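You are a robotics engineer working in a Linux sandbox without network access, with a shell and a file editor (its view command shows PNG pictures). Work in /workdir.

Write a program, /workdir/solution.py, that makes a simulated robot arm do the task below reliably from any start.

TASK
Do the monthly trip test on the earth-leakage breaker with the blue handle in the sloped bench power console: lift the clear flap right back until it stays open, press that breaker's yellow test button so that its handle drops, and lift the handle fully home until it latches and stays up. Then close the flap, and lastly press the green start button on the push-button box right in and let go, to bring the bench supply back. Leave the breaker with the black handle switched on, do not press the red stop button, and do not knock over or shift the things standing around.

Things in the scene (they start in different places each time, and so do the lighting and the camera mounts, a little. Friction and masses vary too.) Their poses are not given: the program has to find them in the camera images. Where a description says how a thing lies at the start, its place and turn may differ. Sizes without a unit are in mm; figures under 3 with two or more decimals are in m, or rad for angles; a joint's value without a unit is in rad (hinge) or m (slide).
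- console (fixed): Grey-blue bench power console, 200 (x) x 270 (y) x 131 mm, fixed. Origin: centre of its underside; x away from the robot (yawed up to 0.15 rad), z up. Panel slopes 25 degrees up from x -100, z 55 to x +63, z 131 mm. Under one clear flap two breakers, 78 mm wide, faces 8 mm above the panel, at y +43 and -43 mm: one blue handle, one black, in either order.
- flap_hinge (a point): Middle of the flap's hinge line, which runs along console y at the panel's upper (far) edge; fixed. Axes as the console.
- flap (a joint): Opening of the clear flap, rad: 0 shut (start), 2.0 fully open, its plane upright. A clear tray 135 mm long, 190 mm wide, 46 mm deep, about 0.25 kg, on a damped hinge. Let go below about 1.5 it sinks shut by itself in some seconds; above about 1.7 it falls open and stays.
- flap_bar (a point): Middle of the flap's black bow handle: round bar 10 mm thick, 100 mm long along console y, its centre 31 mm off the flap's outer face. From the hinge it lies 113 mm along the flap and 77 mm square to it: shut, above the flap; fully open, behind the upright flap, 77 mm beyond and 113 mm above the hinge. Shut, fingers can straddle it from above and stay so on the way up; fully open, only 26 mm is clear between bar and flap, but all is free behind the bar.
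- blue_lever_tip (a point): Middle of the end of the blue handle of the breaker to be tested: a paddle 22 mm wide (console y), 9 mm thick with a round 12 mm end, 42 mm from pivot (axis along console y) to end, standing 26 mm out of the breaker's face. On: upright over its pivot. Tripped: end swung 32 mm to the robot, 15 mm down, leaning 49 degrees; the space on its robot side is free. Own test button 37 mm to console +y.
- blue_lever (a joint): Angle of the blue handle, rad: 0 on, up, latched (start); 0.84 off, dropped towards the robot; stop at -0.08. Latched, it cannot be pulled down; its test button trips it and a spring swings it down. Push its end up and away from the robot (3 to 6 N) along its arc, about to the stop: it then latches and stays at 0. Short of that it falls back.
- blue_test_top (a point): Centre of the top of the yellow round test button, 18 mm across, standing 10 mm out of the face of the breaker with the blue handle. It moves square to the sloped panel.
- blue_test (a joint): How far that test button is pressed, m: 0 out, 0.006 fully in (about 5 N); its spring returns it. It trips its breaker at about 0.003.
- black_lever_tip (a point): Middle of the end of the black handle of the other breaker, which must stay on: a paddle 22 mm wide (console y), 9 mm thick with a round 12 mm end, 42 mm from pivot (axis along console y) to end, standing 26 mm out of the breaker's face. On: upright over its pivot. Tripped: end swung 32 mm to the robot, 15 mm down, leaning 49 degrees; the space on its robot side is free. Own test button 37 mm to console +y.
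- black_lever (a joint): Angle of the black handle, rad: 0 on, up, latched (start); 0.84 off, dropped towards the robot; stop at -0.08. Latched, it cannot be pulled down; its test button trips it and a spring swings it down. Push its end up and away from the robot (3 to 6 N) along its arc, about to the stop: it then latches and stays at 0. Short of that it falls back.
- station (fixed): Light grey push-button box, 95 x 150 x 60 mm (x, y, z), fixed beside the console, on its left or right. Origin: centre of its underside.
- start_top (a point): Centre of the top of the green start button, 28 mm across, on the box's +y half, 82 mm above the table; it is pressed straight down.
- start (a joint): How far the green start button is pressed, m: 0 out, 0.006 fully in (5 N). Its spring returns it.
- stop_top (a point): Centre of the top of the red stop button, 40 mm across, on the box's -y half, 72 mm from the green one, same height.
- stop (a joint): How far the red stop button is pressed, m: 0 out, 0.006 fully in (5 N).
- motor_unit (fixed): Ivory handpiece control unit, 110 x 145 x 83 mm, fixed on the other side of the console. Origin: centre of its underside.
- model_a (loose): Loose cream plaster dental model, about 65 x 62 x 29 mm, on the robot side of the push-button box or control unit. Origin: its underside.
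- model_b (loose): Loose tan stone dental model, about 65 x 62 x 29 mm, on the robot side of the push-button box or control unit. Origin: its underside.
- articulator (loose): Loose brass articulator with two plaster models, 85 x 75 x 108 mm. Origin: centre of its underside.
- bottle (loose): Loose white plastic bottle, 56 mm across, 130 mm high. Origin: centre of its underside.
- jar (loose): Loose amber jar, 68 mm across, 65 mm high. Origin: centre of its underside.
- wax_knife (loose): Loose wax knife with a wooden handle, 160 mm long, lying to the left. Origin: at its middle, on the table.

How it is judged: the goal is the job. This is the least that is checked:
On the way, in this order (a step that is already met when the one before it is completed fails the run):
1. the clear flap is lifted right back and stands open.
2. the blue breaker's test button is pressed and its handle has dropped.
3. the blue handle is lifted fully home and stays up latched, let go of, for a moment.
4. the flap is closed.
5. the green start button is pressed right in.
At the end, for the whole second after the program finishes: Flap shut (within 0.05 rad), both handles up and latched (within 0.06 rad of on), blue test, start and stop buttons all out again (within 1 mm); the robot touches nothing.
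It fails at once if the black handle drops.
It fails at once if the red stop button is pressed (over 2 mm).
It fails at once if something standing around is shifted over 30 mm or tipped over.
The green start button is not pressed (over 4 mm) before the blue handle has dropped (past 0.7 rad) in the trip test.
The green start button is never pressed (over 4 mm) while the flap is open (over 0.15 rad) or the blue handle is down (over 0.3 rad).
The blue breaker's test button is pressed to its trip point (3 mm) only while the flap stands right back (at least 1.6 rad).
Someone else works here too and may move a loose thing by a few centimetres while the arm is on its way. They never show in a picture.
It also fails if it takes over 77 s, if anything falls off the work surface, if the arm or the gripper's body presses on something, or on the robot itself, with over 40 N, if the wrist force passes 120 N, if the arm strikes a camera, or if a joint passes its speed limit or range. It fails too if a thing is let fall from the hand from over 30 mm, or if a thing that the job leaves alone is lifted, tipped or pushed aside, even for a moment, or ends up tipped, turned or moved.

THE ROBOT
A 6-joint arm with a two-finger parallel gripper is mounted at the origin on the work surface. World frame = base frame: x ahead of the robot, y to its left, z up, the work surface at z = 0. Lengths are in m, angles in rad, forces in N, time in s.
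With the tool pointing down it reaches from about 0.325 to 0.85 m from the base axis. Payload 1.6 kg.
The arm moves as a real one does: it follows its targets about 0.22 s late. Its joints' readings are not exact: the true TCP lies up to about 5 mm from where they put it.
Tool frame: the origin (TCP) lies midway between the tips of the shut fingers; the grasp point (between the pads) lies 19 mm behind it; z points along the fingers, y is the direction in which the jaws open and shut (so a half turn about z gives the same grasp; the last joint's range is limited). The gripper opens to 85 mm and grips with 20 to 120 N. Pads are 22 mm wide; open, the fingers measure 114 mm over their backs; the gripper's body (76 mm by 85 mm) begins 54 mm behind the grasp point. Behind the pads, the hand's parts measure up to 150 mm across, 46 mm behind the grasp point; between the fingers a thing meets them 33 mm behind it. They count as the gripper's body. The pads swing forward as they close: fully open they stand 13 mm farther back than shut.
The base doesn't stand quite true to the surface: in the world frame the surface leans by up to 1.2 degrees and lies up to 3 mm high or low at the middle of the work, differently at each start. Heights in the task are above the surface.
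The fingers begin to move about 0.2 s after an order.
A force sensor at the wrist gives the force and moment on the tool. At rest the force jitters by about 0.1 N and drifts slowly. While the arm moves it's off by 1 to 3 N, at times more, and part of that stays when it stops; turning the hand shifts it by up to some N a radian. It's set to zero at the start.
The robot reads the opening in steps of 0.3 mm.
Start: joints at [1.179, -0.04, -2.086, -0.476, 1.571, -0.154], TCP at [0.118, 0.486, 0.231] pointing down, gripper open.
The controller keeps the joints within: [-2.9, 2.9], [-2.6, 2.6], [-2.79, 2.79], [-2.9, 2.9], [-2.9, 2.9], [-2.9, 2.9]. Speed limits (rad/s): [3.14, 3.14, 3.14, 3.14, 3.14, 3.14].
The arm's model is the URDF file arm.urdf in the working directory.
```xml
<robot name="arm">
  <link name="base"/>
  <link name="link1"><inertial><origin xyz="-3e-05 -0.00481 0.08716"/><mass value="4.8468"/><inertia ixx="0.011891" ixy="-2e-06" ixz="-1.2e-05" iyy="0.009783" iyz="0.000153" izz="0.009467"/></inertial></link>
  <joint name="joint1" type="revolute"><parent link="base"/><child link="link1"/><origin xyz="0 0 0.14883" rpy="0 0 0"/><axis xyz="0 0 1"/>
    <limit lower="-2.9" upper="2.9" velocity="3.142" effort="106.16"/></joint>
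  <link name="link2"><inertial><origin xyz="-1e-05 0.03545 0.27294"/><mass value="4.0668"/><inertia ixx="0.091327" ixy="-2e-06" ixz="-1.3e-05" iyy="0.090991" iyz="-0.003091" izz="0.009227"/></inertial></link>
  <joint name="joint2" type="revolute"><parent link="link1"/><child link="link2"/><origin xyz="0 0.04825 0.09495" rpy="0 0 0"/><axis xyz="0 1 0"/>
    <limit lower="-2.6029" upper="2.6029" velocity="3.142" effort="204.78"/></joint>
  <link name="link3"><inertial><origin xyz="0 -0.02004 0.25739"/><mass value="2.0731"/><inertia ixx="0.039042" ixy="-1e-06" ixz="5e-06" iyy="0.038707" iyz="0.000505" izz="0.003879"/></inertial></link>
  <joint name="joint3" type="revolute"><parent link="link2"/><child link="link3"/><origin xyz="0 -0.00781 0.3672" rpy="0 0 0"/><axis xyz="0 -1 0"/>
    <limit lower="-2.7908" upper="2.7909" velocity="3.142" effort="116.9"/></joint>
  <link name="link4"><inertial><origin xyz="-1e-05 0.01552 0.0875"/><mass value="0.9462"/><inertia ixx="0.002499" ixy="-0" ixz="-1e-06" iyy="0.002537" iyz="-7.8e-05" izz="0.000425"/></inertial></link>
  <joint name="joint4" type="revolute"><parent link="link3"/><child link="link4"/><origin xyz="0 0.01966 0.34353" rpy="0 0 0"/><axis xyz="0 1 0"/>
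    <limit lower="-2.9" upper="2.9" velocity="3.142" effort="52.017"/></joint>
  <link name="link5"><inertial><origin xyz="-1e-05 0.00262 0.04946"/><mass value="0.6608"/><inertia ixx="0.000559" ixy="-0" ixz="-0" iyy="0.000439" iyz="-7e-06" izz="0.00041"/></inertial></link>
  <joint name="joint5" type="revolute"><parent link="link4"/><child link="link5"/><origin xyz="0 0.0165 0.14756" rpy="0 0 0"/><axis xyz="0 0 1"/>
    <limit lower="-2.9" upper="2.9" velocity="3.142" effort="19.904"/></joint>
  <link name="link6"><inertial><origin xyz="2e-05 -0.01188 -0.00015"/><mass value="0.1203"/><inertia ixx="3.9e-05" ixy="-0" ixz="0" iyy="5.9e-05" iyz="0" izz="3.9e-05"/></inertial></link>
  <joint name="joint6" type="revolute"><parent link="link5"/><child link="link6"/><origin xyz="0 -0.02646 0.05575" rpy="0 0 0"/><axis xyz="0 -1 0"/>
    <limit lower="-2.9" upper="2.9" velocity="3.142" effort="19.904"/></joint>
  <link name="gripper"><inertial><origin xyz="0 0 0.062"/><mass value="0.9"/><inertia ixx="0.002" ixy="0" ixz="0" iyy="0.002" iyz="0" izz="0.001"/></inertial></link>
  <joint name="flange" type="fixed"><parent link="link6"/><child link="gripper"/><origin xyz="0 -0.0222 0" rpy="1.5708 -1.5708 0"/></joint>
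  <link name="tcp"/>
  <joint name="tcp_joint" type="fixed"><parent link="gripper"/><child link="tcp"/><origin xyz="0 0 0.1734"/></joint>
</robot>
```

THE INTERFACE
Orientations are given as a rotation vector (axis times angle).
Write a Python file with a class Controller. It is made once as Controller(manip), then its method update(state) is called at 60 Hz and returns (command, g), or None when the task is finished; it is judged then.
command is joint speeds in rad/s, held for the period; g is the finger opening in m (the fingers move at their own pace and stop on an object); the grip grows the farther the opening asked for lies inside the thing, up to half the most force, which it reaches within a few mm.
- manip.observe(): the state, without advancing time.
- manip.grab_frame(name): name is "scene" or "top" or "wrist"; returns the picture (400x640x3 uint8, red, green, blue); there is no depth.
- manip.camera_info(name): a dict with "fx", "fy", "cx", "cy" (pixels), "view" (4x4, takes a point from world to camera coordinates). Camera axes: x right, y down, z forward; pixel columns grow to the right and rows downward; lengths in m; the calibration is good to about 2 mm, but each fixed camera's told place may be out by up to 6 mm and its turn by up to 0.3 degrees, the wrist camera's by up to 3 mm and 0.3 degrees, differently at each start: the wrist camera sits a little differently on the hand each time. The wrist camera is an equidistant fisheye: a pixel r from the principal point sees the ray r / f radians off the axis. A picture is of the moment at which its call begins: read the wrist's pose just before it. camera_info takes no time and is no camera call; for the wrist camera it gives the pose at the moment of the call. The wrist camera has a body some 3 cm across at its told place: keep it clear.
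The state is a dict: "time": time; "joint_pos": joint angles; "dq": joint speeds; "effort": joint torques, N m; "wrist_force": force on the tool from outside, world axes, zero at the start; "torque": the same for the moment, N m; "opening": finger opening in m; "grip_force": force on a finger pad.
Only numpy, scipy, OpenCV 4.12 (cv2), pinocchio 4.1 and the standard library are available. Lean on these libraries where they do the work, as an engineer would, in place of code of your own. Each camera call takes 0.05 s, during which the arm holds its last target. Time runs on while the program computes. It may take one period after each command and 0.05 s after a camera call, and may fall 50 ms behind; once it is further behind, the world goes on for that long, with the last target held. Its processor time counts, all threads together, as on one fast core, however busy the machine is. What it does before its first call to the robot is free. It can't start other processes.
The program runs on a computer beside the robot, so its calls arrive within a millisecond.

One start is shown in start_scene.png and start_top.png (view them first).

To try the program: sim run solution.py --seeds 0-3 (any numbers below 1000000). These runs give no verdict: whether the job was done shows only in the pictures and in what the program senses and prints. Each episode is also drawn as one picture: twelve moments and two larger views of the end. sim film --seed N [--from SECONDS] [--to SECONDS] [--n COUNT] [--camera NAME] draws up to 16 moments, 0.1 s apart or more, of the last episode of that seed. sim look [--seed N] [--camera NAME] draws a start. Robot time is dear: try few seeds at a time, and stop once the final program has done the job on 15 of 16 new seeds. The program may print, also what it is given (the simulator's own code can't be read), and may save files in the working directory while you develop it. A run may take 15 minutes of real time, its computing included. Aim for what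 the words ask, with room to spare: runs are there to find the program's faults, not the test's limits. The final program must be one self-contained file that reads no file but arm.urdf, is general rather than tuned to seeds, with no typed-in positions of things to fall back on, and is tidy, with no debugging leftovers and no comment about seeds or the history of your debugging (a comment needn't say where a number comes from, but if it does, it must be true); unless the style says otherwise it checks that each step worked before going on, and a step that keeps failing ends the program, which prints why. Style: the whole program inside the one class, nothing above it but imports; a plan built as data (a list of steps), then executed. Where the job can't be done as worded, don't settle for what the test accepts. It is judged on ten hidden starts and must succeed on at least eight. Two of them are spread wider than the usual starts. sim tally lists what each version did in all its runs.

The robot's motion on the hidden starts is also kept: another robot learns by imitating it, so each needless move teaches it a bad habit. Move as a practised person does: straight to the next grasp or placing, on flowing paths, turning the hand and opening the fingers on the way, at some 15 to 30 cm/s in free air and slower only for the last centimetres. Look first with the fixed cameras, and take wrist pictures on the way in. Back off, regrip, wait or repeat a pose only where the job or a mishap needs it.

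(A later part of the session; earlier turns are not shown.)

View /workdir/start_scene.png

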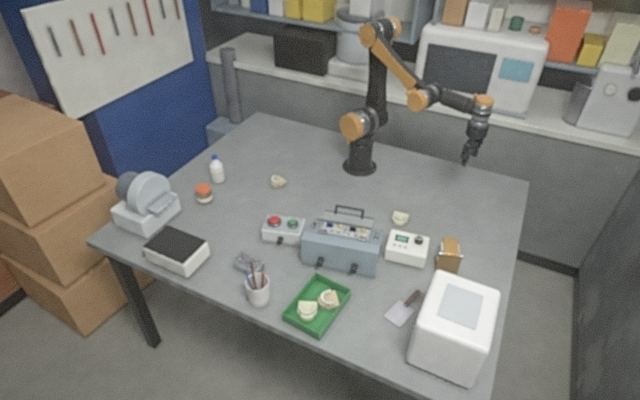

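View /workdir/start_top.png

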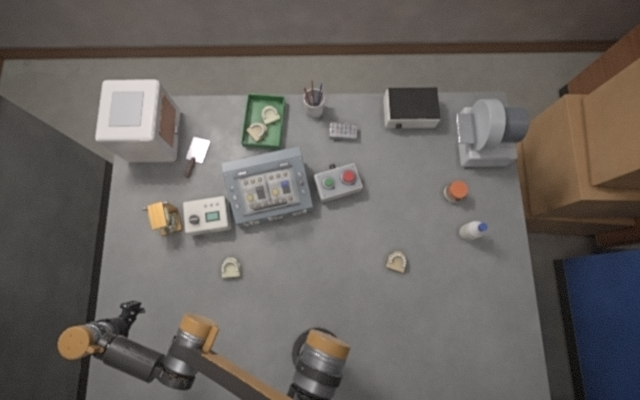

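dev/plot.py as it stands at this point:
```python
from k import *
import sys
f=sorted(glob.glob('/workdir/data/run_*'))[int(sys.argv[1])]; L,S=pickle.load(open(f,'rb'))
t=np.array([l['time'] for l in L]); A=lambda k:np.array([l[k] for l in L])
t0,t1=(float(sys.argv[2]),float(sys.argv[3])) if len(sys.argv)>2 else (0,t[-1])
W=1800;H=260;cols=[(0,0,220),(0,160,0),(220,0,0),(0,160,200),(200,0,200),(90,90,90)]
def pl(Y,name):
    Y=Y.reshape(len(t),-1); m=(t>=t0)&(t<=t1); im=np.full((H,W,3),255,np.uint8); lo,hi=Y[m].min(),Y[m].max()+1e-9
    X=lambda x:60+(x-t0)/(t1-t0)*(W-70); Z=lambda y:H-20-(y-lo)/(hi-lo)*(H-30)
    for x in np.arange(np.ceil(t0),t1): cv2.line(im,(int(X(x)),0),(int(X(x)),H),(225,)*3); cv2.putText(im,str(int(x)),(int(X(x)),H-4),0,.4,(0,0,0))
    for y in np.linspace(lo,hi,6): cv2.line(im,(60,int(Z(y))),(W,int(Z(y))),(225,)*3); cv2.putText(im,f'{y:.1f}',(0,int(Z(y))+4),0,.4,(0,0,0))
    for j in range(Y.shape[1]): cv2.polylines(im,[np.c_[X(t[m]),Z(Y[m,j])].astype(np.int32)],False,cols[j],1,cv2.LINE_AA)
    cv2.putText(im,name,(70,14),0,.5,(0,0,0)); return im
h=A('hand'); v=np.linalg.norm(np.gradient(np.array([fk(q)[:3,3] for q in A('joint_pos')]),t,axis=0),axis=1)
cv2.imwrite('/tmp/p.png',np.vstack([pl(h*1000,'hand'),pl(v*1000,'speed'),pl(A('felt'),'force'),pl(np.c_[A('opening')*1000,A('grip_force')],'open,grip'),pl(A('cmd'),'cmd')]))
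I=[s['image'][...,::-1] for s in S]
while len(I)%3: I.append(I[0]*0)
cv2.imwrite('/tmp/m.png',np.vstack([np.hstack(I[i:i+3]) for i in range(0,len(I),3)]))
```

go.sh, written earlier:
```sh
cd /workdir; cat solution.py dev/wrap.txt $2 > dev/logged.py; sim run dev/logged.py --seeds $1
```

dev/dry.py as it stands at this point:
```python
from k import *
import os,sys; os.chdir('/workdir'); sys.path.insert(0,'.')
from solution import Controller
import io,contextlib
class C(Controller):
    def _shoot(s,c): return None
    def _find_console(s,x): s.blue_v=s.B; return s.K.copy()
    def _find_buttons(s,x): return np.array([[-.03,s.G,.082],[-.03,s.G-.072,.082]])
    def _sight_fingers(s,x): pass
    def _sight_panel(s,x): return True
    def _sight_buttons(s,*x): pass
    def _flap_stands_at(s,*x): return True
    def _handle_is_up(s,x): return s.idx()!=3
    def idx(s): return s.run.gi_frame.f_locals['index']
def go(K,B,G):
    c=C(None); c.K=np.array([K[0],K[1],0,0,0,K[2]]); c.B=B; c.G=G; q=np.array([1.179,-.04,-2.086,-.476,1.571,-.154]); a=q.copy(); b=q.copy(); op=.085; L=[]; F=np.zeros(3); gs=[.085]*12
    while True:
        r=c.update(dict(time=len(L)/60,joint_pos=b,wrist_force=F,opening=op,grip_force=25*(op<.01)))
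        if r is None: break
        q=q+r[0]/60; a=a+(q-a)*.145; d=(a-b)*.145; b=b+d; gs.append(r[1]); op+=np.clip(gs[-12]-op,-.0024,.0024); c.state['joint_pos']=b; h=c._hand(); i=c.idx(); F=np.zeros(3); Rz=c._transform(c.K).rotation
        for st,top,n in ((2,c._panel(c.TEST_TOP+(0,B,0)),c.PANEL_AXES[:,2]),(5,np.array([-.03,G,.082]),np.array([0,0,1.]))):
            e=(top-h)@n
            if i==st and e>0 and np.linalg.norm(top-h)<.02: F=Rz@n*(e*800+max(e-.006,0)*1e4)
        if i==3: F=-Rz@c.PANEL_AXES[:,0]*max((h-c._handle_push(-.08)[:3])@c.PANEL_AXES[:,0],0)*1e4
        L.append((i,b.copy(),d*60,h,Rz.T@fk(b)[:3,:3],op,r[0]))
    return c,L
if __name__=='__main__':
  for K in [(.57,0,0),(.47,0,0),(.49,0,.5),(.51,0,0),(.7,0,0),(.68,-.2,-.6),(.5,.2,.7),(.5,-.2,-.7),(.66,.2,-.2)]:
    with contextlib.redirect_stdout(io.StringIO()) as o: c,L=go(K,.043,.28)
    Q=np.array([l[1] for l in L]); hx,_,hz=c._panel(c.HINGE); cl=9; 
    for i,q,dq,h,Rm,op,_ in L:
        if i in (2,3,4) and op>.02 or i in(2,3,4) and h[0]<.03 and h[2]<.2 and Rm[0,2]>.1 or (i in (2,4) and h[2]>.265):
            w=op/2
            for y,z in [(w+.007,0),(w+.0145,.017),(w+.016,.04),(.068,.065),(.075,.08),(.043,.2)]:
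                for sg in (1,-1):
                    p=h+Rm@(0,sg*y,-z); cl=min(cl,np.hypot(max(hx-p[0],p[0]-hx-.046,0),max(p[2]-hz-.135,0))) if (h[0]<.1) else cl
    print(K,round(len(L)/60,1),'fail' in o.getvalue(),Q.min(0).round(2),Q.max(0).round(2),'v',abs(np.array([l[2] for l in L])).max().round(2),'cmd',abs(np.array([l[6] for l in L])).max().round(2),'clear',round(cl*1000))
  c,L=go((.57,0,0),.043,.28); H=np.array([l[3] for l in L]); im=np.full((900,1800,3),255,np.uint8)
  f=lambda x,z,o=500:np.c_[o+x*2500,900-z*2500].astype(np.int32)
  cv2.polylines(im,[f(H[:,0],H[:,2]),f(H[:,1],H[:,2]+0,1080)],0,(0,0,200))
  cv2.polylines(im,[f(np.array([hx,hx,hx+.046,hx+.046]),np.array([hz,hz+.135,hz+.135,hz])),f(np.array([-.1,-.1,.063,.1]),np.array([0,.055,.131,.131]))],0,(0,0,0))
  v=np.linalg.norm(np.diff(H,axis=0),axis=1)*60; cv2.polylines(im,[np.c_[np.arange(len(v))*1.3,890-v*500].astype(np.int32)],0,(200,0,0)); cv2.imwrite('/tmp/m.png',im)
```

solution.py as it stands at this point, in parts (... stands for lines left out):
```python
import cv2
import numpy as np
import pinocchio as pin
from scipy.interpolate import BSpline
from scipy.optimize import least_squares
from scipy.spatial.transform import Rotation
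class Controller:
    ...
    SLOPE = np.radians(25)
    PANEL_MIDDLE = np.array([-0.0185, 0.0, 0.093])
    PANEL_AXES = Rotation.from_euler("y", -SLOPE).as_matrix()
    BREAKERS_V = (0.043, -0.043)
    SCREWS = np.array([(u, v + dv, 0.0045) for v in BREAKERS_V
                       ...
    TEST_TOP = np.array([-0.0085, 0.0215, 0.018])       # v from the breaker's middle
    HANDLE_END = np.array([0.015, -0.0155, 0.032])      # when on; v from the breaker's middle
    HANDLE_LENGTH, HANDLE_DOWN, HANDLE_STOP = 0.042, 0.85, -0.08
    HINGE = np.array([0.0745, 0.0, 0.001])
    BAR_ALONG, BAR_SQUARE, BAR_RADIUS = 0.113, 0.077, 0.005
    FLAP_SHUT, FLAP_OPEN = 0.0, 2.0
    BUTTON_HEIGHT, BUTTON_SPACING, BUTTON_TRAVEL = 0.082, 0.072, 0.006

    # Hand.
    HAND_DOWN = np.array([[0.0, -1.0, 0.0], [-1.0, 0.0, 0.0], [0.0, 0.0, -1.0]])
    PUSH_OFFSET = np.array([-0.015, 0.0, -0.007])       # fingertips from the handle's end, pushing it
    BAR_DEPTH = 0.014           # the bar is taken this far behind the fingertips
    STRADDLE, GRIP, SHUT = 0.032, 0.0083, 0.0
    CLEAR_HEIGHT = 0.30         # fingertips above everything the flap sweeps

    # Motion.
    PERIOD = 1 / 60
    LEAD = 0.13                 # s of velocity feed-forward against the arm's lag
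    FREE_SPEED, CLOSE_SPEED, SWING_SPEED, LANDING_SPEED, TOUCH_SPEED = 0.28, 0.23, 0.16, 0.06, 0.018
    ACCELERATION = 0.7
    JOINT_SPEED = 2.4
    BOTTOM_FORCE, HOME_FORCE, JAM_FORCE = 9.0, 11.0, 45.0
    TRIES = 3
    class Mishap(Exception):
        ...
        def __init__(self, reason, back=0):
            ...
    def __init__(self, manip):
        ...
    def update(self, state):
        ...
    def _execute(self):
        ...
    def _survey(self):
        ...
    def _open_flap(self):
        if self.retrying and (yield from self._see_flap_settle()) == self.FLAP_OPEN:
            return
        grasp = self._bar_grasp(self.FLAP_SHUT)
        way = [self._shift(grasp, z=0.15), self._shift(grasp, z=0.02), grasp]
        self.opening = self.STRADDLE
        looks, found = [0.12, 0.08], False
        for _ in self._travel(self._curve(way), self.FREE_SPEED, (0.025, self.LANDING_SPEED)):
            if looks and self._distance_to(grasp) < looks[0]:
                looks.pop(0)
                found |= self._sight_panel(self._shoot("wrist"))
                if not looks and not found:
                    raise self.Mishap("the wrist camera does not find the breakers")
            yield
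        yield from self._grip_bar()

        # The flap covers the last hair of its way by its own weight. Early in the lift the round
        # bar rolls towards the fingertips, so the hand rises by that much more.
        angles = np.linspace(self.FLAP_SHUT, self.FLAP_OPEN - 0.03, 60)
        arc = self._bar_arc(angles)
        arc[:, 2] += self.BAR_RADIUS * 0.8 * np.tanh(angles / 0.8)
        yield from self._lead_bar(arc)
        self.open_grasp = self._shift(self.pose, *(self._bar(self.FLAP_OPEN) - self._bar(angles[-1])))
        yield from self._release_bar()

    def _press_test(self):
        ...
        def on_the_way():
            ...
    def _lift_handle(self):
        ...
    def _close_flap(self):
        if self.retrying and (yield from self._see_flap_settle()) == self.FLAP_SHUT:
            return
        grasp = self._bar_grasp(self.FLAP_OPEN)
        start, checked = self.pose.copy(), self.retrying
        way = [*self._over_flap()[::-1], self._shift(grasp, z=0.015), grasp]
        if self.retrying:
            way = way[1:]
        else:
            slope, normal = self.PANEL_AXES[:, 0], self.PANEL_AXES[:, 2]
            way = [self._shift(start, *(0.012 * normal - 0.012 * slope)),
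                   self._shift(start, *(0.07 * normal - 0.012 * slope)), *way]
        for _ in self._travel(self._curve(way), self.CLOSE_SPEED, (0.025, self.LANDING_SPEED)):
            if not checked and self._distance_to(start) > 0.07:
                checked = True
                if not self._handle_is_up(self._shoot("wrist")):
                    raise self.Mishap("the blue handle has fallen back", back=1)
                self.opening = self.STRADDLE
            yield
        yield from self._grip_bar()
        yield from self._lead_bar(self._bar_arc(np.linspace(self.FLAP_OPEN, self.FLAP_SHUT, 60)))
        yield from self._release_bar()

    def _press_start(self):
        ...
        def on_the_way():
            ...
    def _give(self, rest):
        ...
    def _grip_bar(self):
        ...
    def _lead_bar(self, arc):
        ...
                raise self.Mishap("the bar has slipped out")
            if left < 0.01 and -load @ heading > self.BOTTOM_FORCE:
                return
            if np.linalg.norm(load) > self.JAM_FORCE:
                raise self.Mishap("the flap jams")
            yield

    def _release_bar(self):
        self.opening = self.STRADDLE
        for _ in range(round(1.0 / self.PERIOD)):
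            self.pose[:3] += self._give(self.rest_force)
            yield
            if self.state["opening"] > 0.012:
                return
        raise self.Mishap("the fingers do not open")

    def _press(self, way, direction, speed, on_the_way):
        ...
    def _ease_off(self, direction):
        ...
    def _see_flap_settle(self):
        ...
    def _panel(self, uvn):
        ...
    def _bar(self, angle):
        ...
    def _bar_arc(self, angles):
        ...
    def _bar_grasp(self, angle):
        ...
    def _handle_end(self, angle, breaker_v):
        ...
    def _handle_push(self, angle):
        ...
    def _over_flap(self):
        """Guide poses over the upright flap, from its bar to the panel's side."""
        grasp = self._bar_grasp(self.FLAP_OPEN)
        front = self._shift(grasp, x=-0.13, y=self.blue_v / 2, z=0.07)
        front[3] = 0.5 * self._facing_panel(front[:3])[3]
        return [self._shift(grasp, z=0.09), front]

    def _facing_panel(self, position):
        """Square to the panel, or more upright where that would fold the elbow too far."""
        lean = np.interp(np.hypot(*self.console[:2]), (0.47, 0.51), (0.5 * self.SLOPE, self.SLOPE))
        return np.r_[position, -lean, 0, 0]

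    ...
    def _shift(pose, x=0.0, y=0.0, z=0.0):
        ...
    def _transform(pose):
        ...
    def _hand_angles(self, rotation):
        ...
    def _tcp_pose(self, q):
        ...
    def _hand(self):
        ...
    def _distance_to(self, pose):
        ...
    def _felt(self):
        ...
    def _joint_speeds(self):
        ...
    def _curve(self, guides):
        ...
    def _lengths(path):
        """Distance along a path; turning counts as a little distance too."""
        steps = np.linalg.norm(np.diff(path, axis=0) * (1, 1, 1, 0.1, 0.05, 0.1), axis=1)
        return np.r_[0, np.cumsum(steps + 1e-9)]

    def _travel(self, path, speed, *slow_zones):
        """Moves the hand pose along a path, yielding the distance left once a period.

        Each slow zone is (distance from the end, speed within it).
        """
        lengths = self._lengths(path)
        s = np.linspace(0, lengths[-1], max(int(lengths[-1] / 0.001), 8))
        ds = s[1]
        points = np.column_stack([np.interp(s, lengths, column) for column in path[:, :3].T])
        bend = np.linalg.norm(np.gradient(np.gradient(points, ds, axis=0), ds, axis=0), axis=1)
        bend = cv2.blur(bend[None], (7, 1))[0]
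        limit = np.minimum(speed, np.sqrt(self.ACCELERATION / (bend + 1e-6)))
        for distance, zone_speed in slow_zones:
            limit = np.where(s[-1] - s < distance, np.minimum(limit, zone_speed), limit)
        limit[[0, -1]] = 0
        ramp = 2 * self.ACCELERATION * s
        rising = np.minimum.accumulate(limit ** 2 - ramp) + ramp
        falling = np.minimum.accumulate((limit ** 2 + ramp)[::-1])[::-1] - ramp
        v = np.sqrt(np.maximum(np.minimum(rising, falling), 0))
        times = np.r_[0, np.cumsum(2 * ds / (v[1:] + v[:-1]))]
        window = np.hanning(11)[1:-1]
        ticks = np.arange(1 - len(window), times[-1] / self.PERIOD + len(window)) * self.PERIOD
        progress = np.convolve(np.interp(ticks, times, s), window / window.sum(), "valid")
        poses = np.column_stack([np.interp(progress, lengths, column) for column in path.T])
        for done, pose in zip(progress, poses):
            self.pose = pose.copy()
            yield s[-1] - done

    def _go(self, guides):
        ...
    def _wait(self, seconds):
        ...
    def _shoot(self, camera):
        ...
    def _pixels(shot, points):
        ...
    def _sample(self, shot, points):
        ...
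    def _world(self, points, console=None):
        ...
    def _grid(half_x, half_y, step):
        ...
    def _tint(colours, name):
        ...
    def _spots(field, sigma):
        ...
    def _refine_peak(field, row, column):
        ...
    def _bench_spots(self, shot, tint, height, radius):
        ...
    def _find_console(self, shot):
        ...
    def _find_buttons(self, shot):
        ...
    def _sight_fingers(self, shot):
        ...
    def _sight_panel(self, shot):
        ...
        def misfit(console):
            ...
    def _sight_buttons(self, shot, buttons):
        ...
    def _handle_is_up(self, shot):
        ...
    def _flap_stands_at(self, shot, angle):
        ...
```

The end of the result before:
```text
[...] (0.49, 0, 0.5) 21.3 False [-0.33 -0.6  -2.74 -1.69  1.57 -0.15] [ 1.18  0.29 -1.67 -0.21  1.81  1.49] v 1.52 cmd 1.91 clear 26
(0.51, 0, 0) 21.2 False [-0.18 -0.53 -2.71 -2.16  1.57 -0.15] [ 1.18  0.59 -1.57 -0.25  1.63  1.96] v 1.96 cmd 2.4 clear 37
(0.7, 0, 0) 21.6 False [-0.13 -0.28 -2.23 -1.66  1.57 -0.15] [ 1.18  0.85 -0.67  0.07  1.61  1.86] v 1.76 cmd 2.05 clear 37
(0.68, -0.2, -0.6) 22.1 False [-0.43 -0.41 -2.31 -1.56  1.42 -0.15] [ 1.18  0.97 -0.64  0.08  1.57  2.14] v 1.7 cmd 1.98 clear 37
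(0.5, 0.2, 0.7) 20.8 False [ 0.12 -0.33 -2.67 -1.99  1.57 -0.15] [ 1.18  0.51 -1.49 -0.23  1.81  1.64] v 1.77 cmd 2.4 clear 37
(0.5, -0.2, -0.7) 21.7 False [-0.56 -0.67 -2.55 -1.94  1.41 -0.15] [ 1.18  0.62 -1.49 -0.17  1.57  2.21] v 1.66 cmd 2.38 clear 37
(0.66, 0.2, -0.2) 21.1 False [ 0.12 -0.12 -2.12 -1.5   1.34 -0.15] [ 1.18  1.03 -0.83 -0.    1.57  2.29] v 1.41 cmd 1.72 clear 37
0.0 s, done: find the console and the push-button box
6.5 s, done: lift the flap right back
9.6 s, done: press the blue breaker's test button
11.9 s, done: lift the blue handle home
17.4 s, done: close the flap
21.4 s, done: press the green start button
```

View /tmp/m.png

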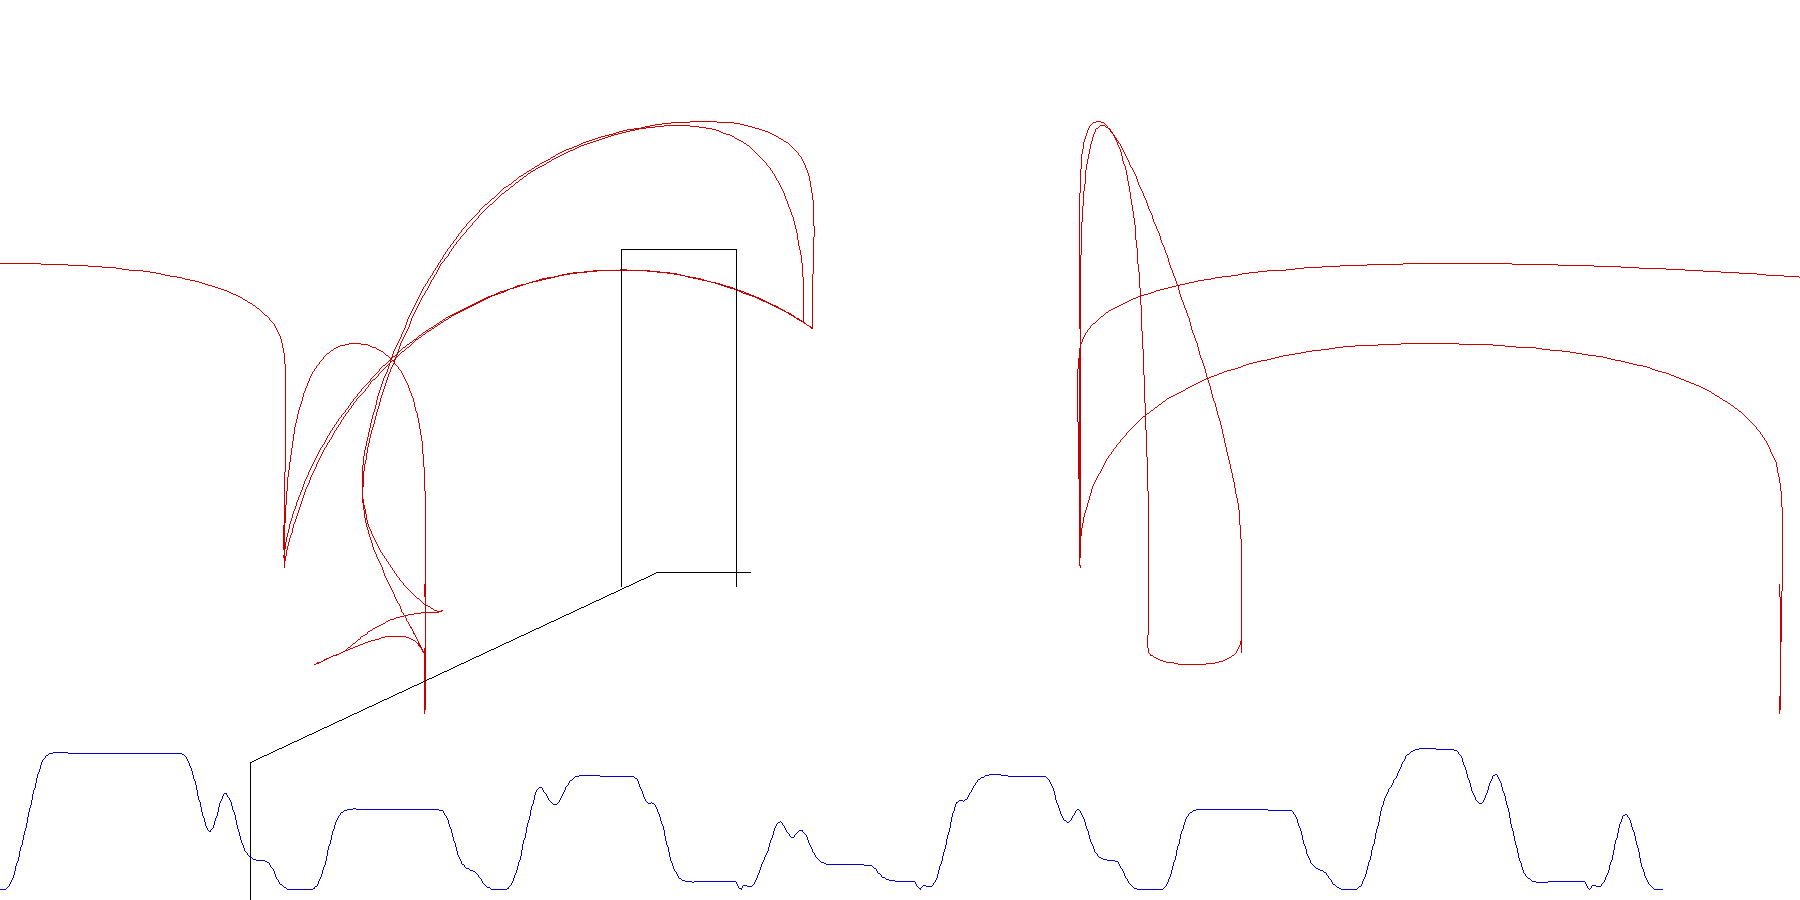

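```bash
cd /workdir; python - <<'E'
s=open('solution.py').read()
def R(a,b,n=1):
    global s
    assert s.count(a)==n,a
    s=s.replace(a,b)
R("STRADDLE, GRIP, SHUT = 0.032, 0.0083, 0.0","STRADDLE, NARROW_STRADDLE, GRIP, SHUT = 0.032, 0.023, 0.0083, 0.0")
R("self.FLAP_OPEN - 0.03","self.FLAP_OPEN - 0.015")
R("""    def _release_bar(self):
        self.opening = self.STRADDLE""","""    def _release_bar(self):
        self.opening = self.NARROW_STRADDLE""")
R("""back=1)
                self.opening = self.STRADDLE""","""back=1)
                self.opening = self.NARROW_STRADDLE""")
R('''rest."""
        self.opening = self.STRADDLE''','''rest."""
        self.opening = self.NARROW_STRADDLE''')
R("""        front = self._shift(grasp, x=-0.13, y=self.blue_v / 2, z=0.07)
        front[3] = 0.5 * self._facing_panel(front[:3])[3]
        return [self._shift(grasp, z=0.09), front]""","""        front = self._shift(grasp, x=-0.125, y=self.blue_v / 2, z=0.06)
        front[3] = 0.6 * self._facing_panel(front[:3])[3]
        return [self._shift(grasp, z=0.01), self._shift(grasp, x=0.002, z=0.085), front]""")
R("way = [*self._over_flap()[::-1], self._shift(grasp, z=0.015), grasp]","way = [*self._over_flap()[::-1], grasp]")
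R("(0.47, 0.51), (0.5 * self.SLOPE","(0.48, 0.53), (0.4 * self.SLOPE")
R("""        times = np.r_""","""        peak = v.argmax()
        v[peak:] = np.minimum.accumulate(v[peak:])
        v[:peak] = np.minimum.accumulate(v[:peak][::-1])[::-1]
        times = np.r_""")
R("""        Each slow zone is (distance from the end, speed within it).""","""        The speed rises once and falls once. Each slow zone is (distance from the end, speed in it).""")
open('solution.py','w').write(s)
s=open('dev/dry.py').read()
R("if (h[0]<.1) else cl","").__class__
R("(w+.016,.04),","(w+.0145,.03),(w+.016,.04),")
R("if i in (2,3,4) and op>.02 or i in(2,3,4) and h[0]<.03 and h[2]<.2 and Rm[0,2]>.1 or (i in (2,4) and h[2]>.265):","if i in (2,3) and h[2]>.24 or i in (3,4) and (op>.02 and h[0]>-.06 and h[2]>.15 or Rm[0,2]>.1):")
open('dev/dry.py','w').write(s)
E
cd dev; python dry.py | head -9; sh go.sh 0; python plot.py -1
```

View /tmp/p.png

View /tmp/m.png

```text
(0.57, 0, 0) 21.9 False [-0.16 -0.43 -2.53 -1.97  1.57 -0.15] [ 1.18  0.57 -1.36 -0.21  1.62  1.92] v 1.54 cmd 2.23 clear 4
(0.47, 0, 0) 21.7 False [-0.2  -0.62 -2.71 -1.46  1.57 -0.15] [ 1.18  0.36 -1.7  -0.2   1.59  1.99] v 1.19 cmd 1.59 clear 4
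(0.49, 0, 0.5) 21.9 False [-0.29 -0.6  -2.72 -1.46  1.57 -0.15] [ 1.18  0.23 -1.68 -0.21  1.73  1.49] v 1.2 cmd 1.52 clear 4
(0.51, 0, 0) 21.8 False [-0.18 -0.53 -2.68 -1.84  1.57 -0.15] [ 1.18  0.42 -1.58 -0.25  1.61  1.96] v 1.49 cmd 2.13 clear 4
(0.7, 0, 0) 22.3 False [-0.13 -0.28 -2.23 -1.66  1.57 -0.15] [ 1.18  0.85 -0.67  0.05  1.61  1.86] v 1.84 cmd 2.4 clear 4
(0.68, -0.2, -0.6) 22.7 False [-0.43 -0.41 -2.31 -1.56  1.42 -0.15] [ 1.18  0.97 -0.64  0.07  1.57  2.14] v 1.78 cmd 2.4 clear 4
(0.5, 0.2, 0.7) 21.4 False [ 0.12 -0.33 -2.67 -1.99  1.57 -0.15] [ 1.18  0.51 -1.5  -0.25  1.81  1.64] v 1.66 cmd 2.25 clear 4
(0.5, -0.2, -0.7) 22.3 False [-0.56 -0.67 -2.55 -1.94  1.41 -0.15] [ 1.18  0.62 -1.5  -0.17  1.57  2.21] v 1.55 cmd 2.22 clear 4
(0.66, 0.2, -0.2) 21.7 False [ 0.12 -0.12 -2.12 -1.5   1.33 -0.15] [ 1.18  1.03 -0.83 -0.02  1.57  2.29] v 1.49 cmd 2.08 clear 4
seed 0: ran (24.15 s, 0.2 s of it while the program computed)
  peaks (forces smoothed over 0.04 s; joint_speed as a share of its limit): {'wrist_N': 43.61, 'joint_speed': 0.51}
  printed:
    0.2 s, done: find the console and the push-button box
      panel True 10 [ 5.369e-01 -1.085e-01 -2.000e-04  5.000e-04  9.000e-03 -6.113e-01]
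      panel True 10 [ 5.368e-01 -1.085e-01 -4.000e-04  1.000e-04  1.100e-02 -6.111e-01]
    7.2 s, done: lift the flap right back
    10.6 s, done: press the blue breaker's test button
    13.0 s, done: lift the blue handle home
    18.6 s, done: close the flap
      button shift [ 1.5 -3.2 -0. ]
    22.7 s, done: press the green start button
      touch [ 0.5  0.  -1.1]
seed 0 drawn, picture: /workdir/pics/film_6_0.png
1 run
```

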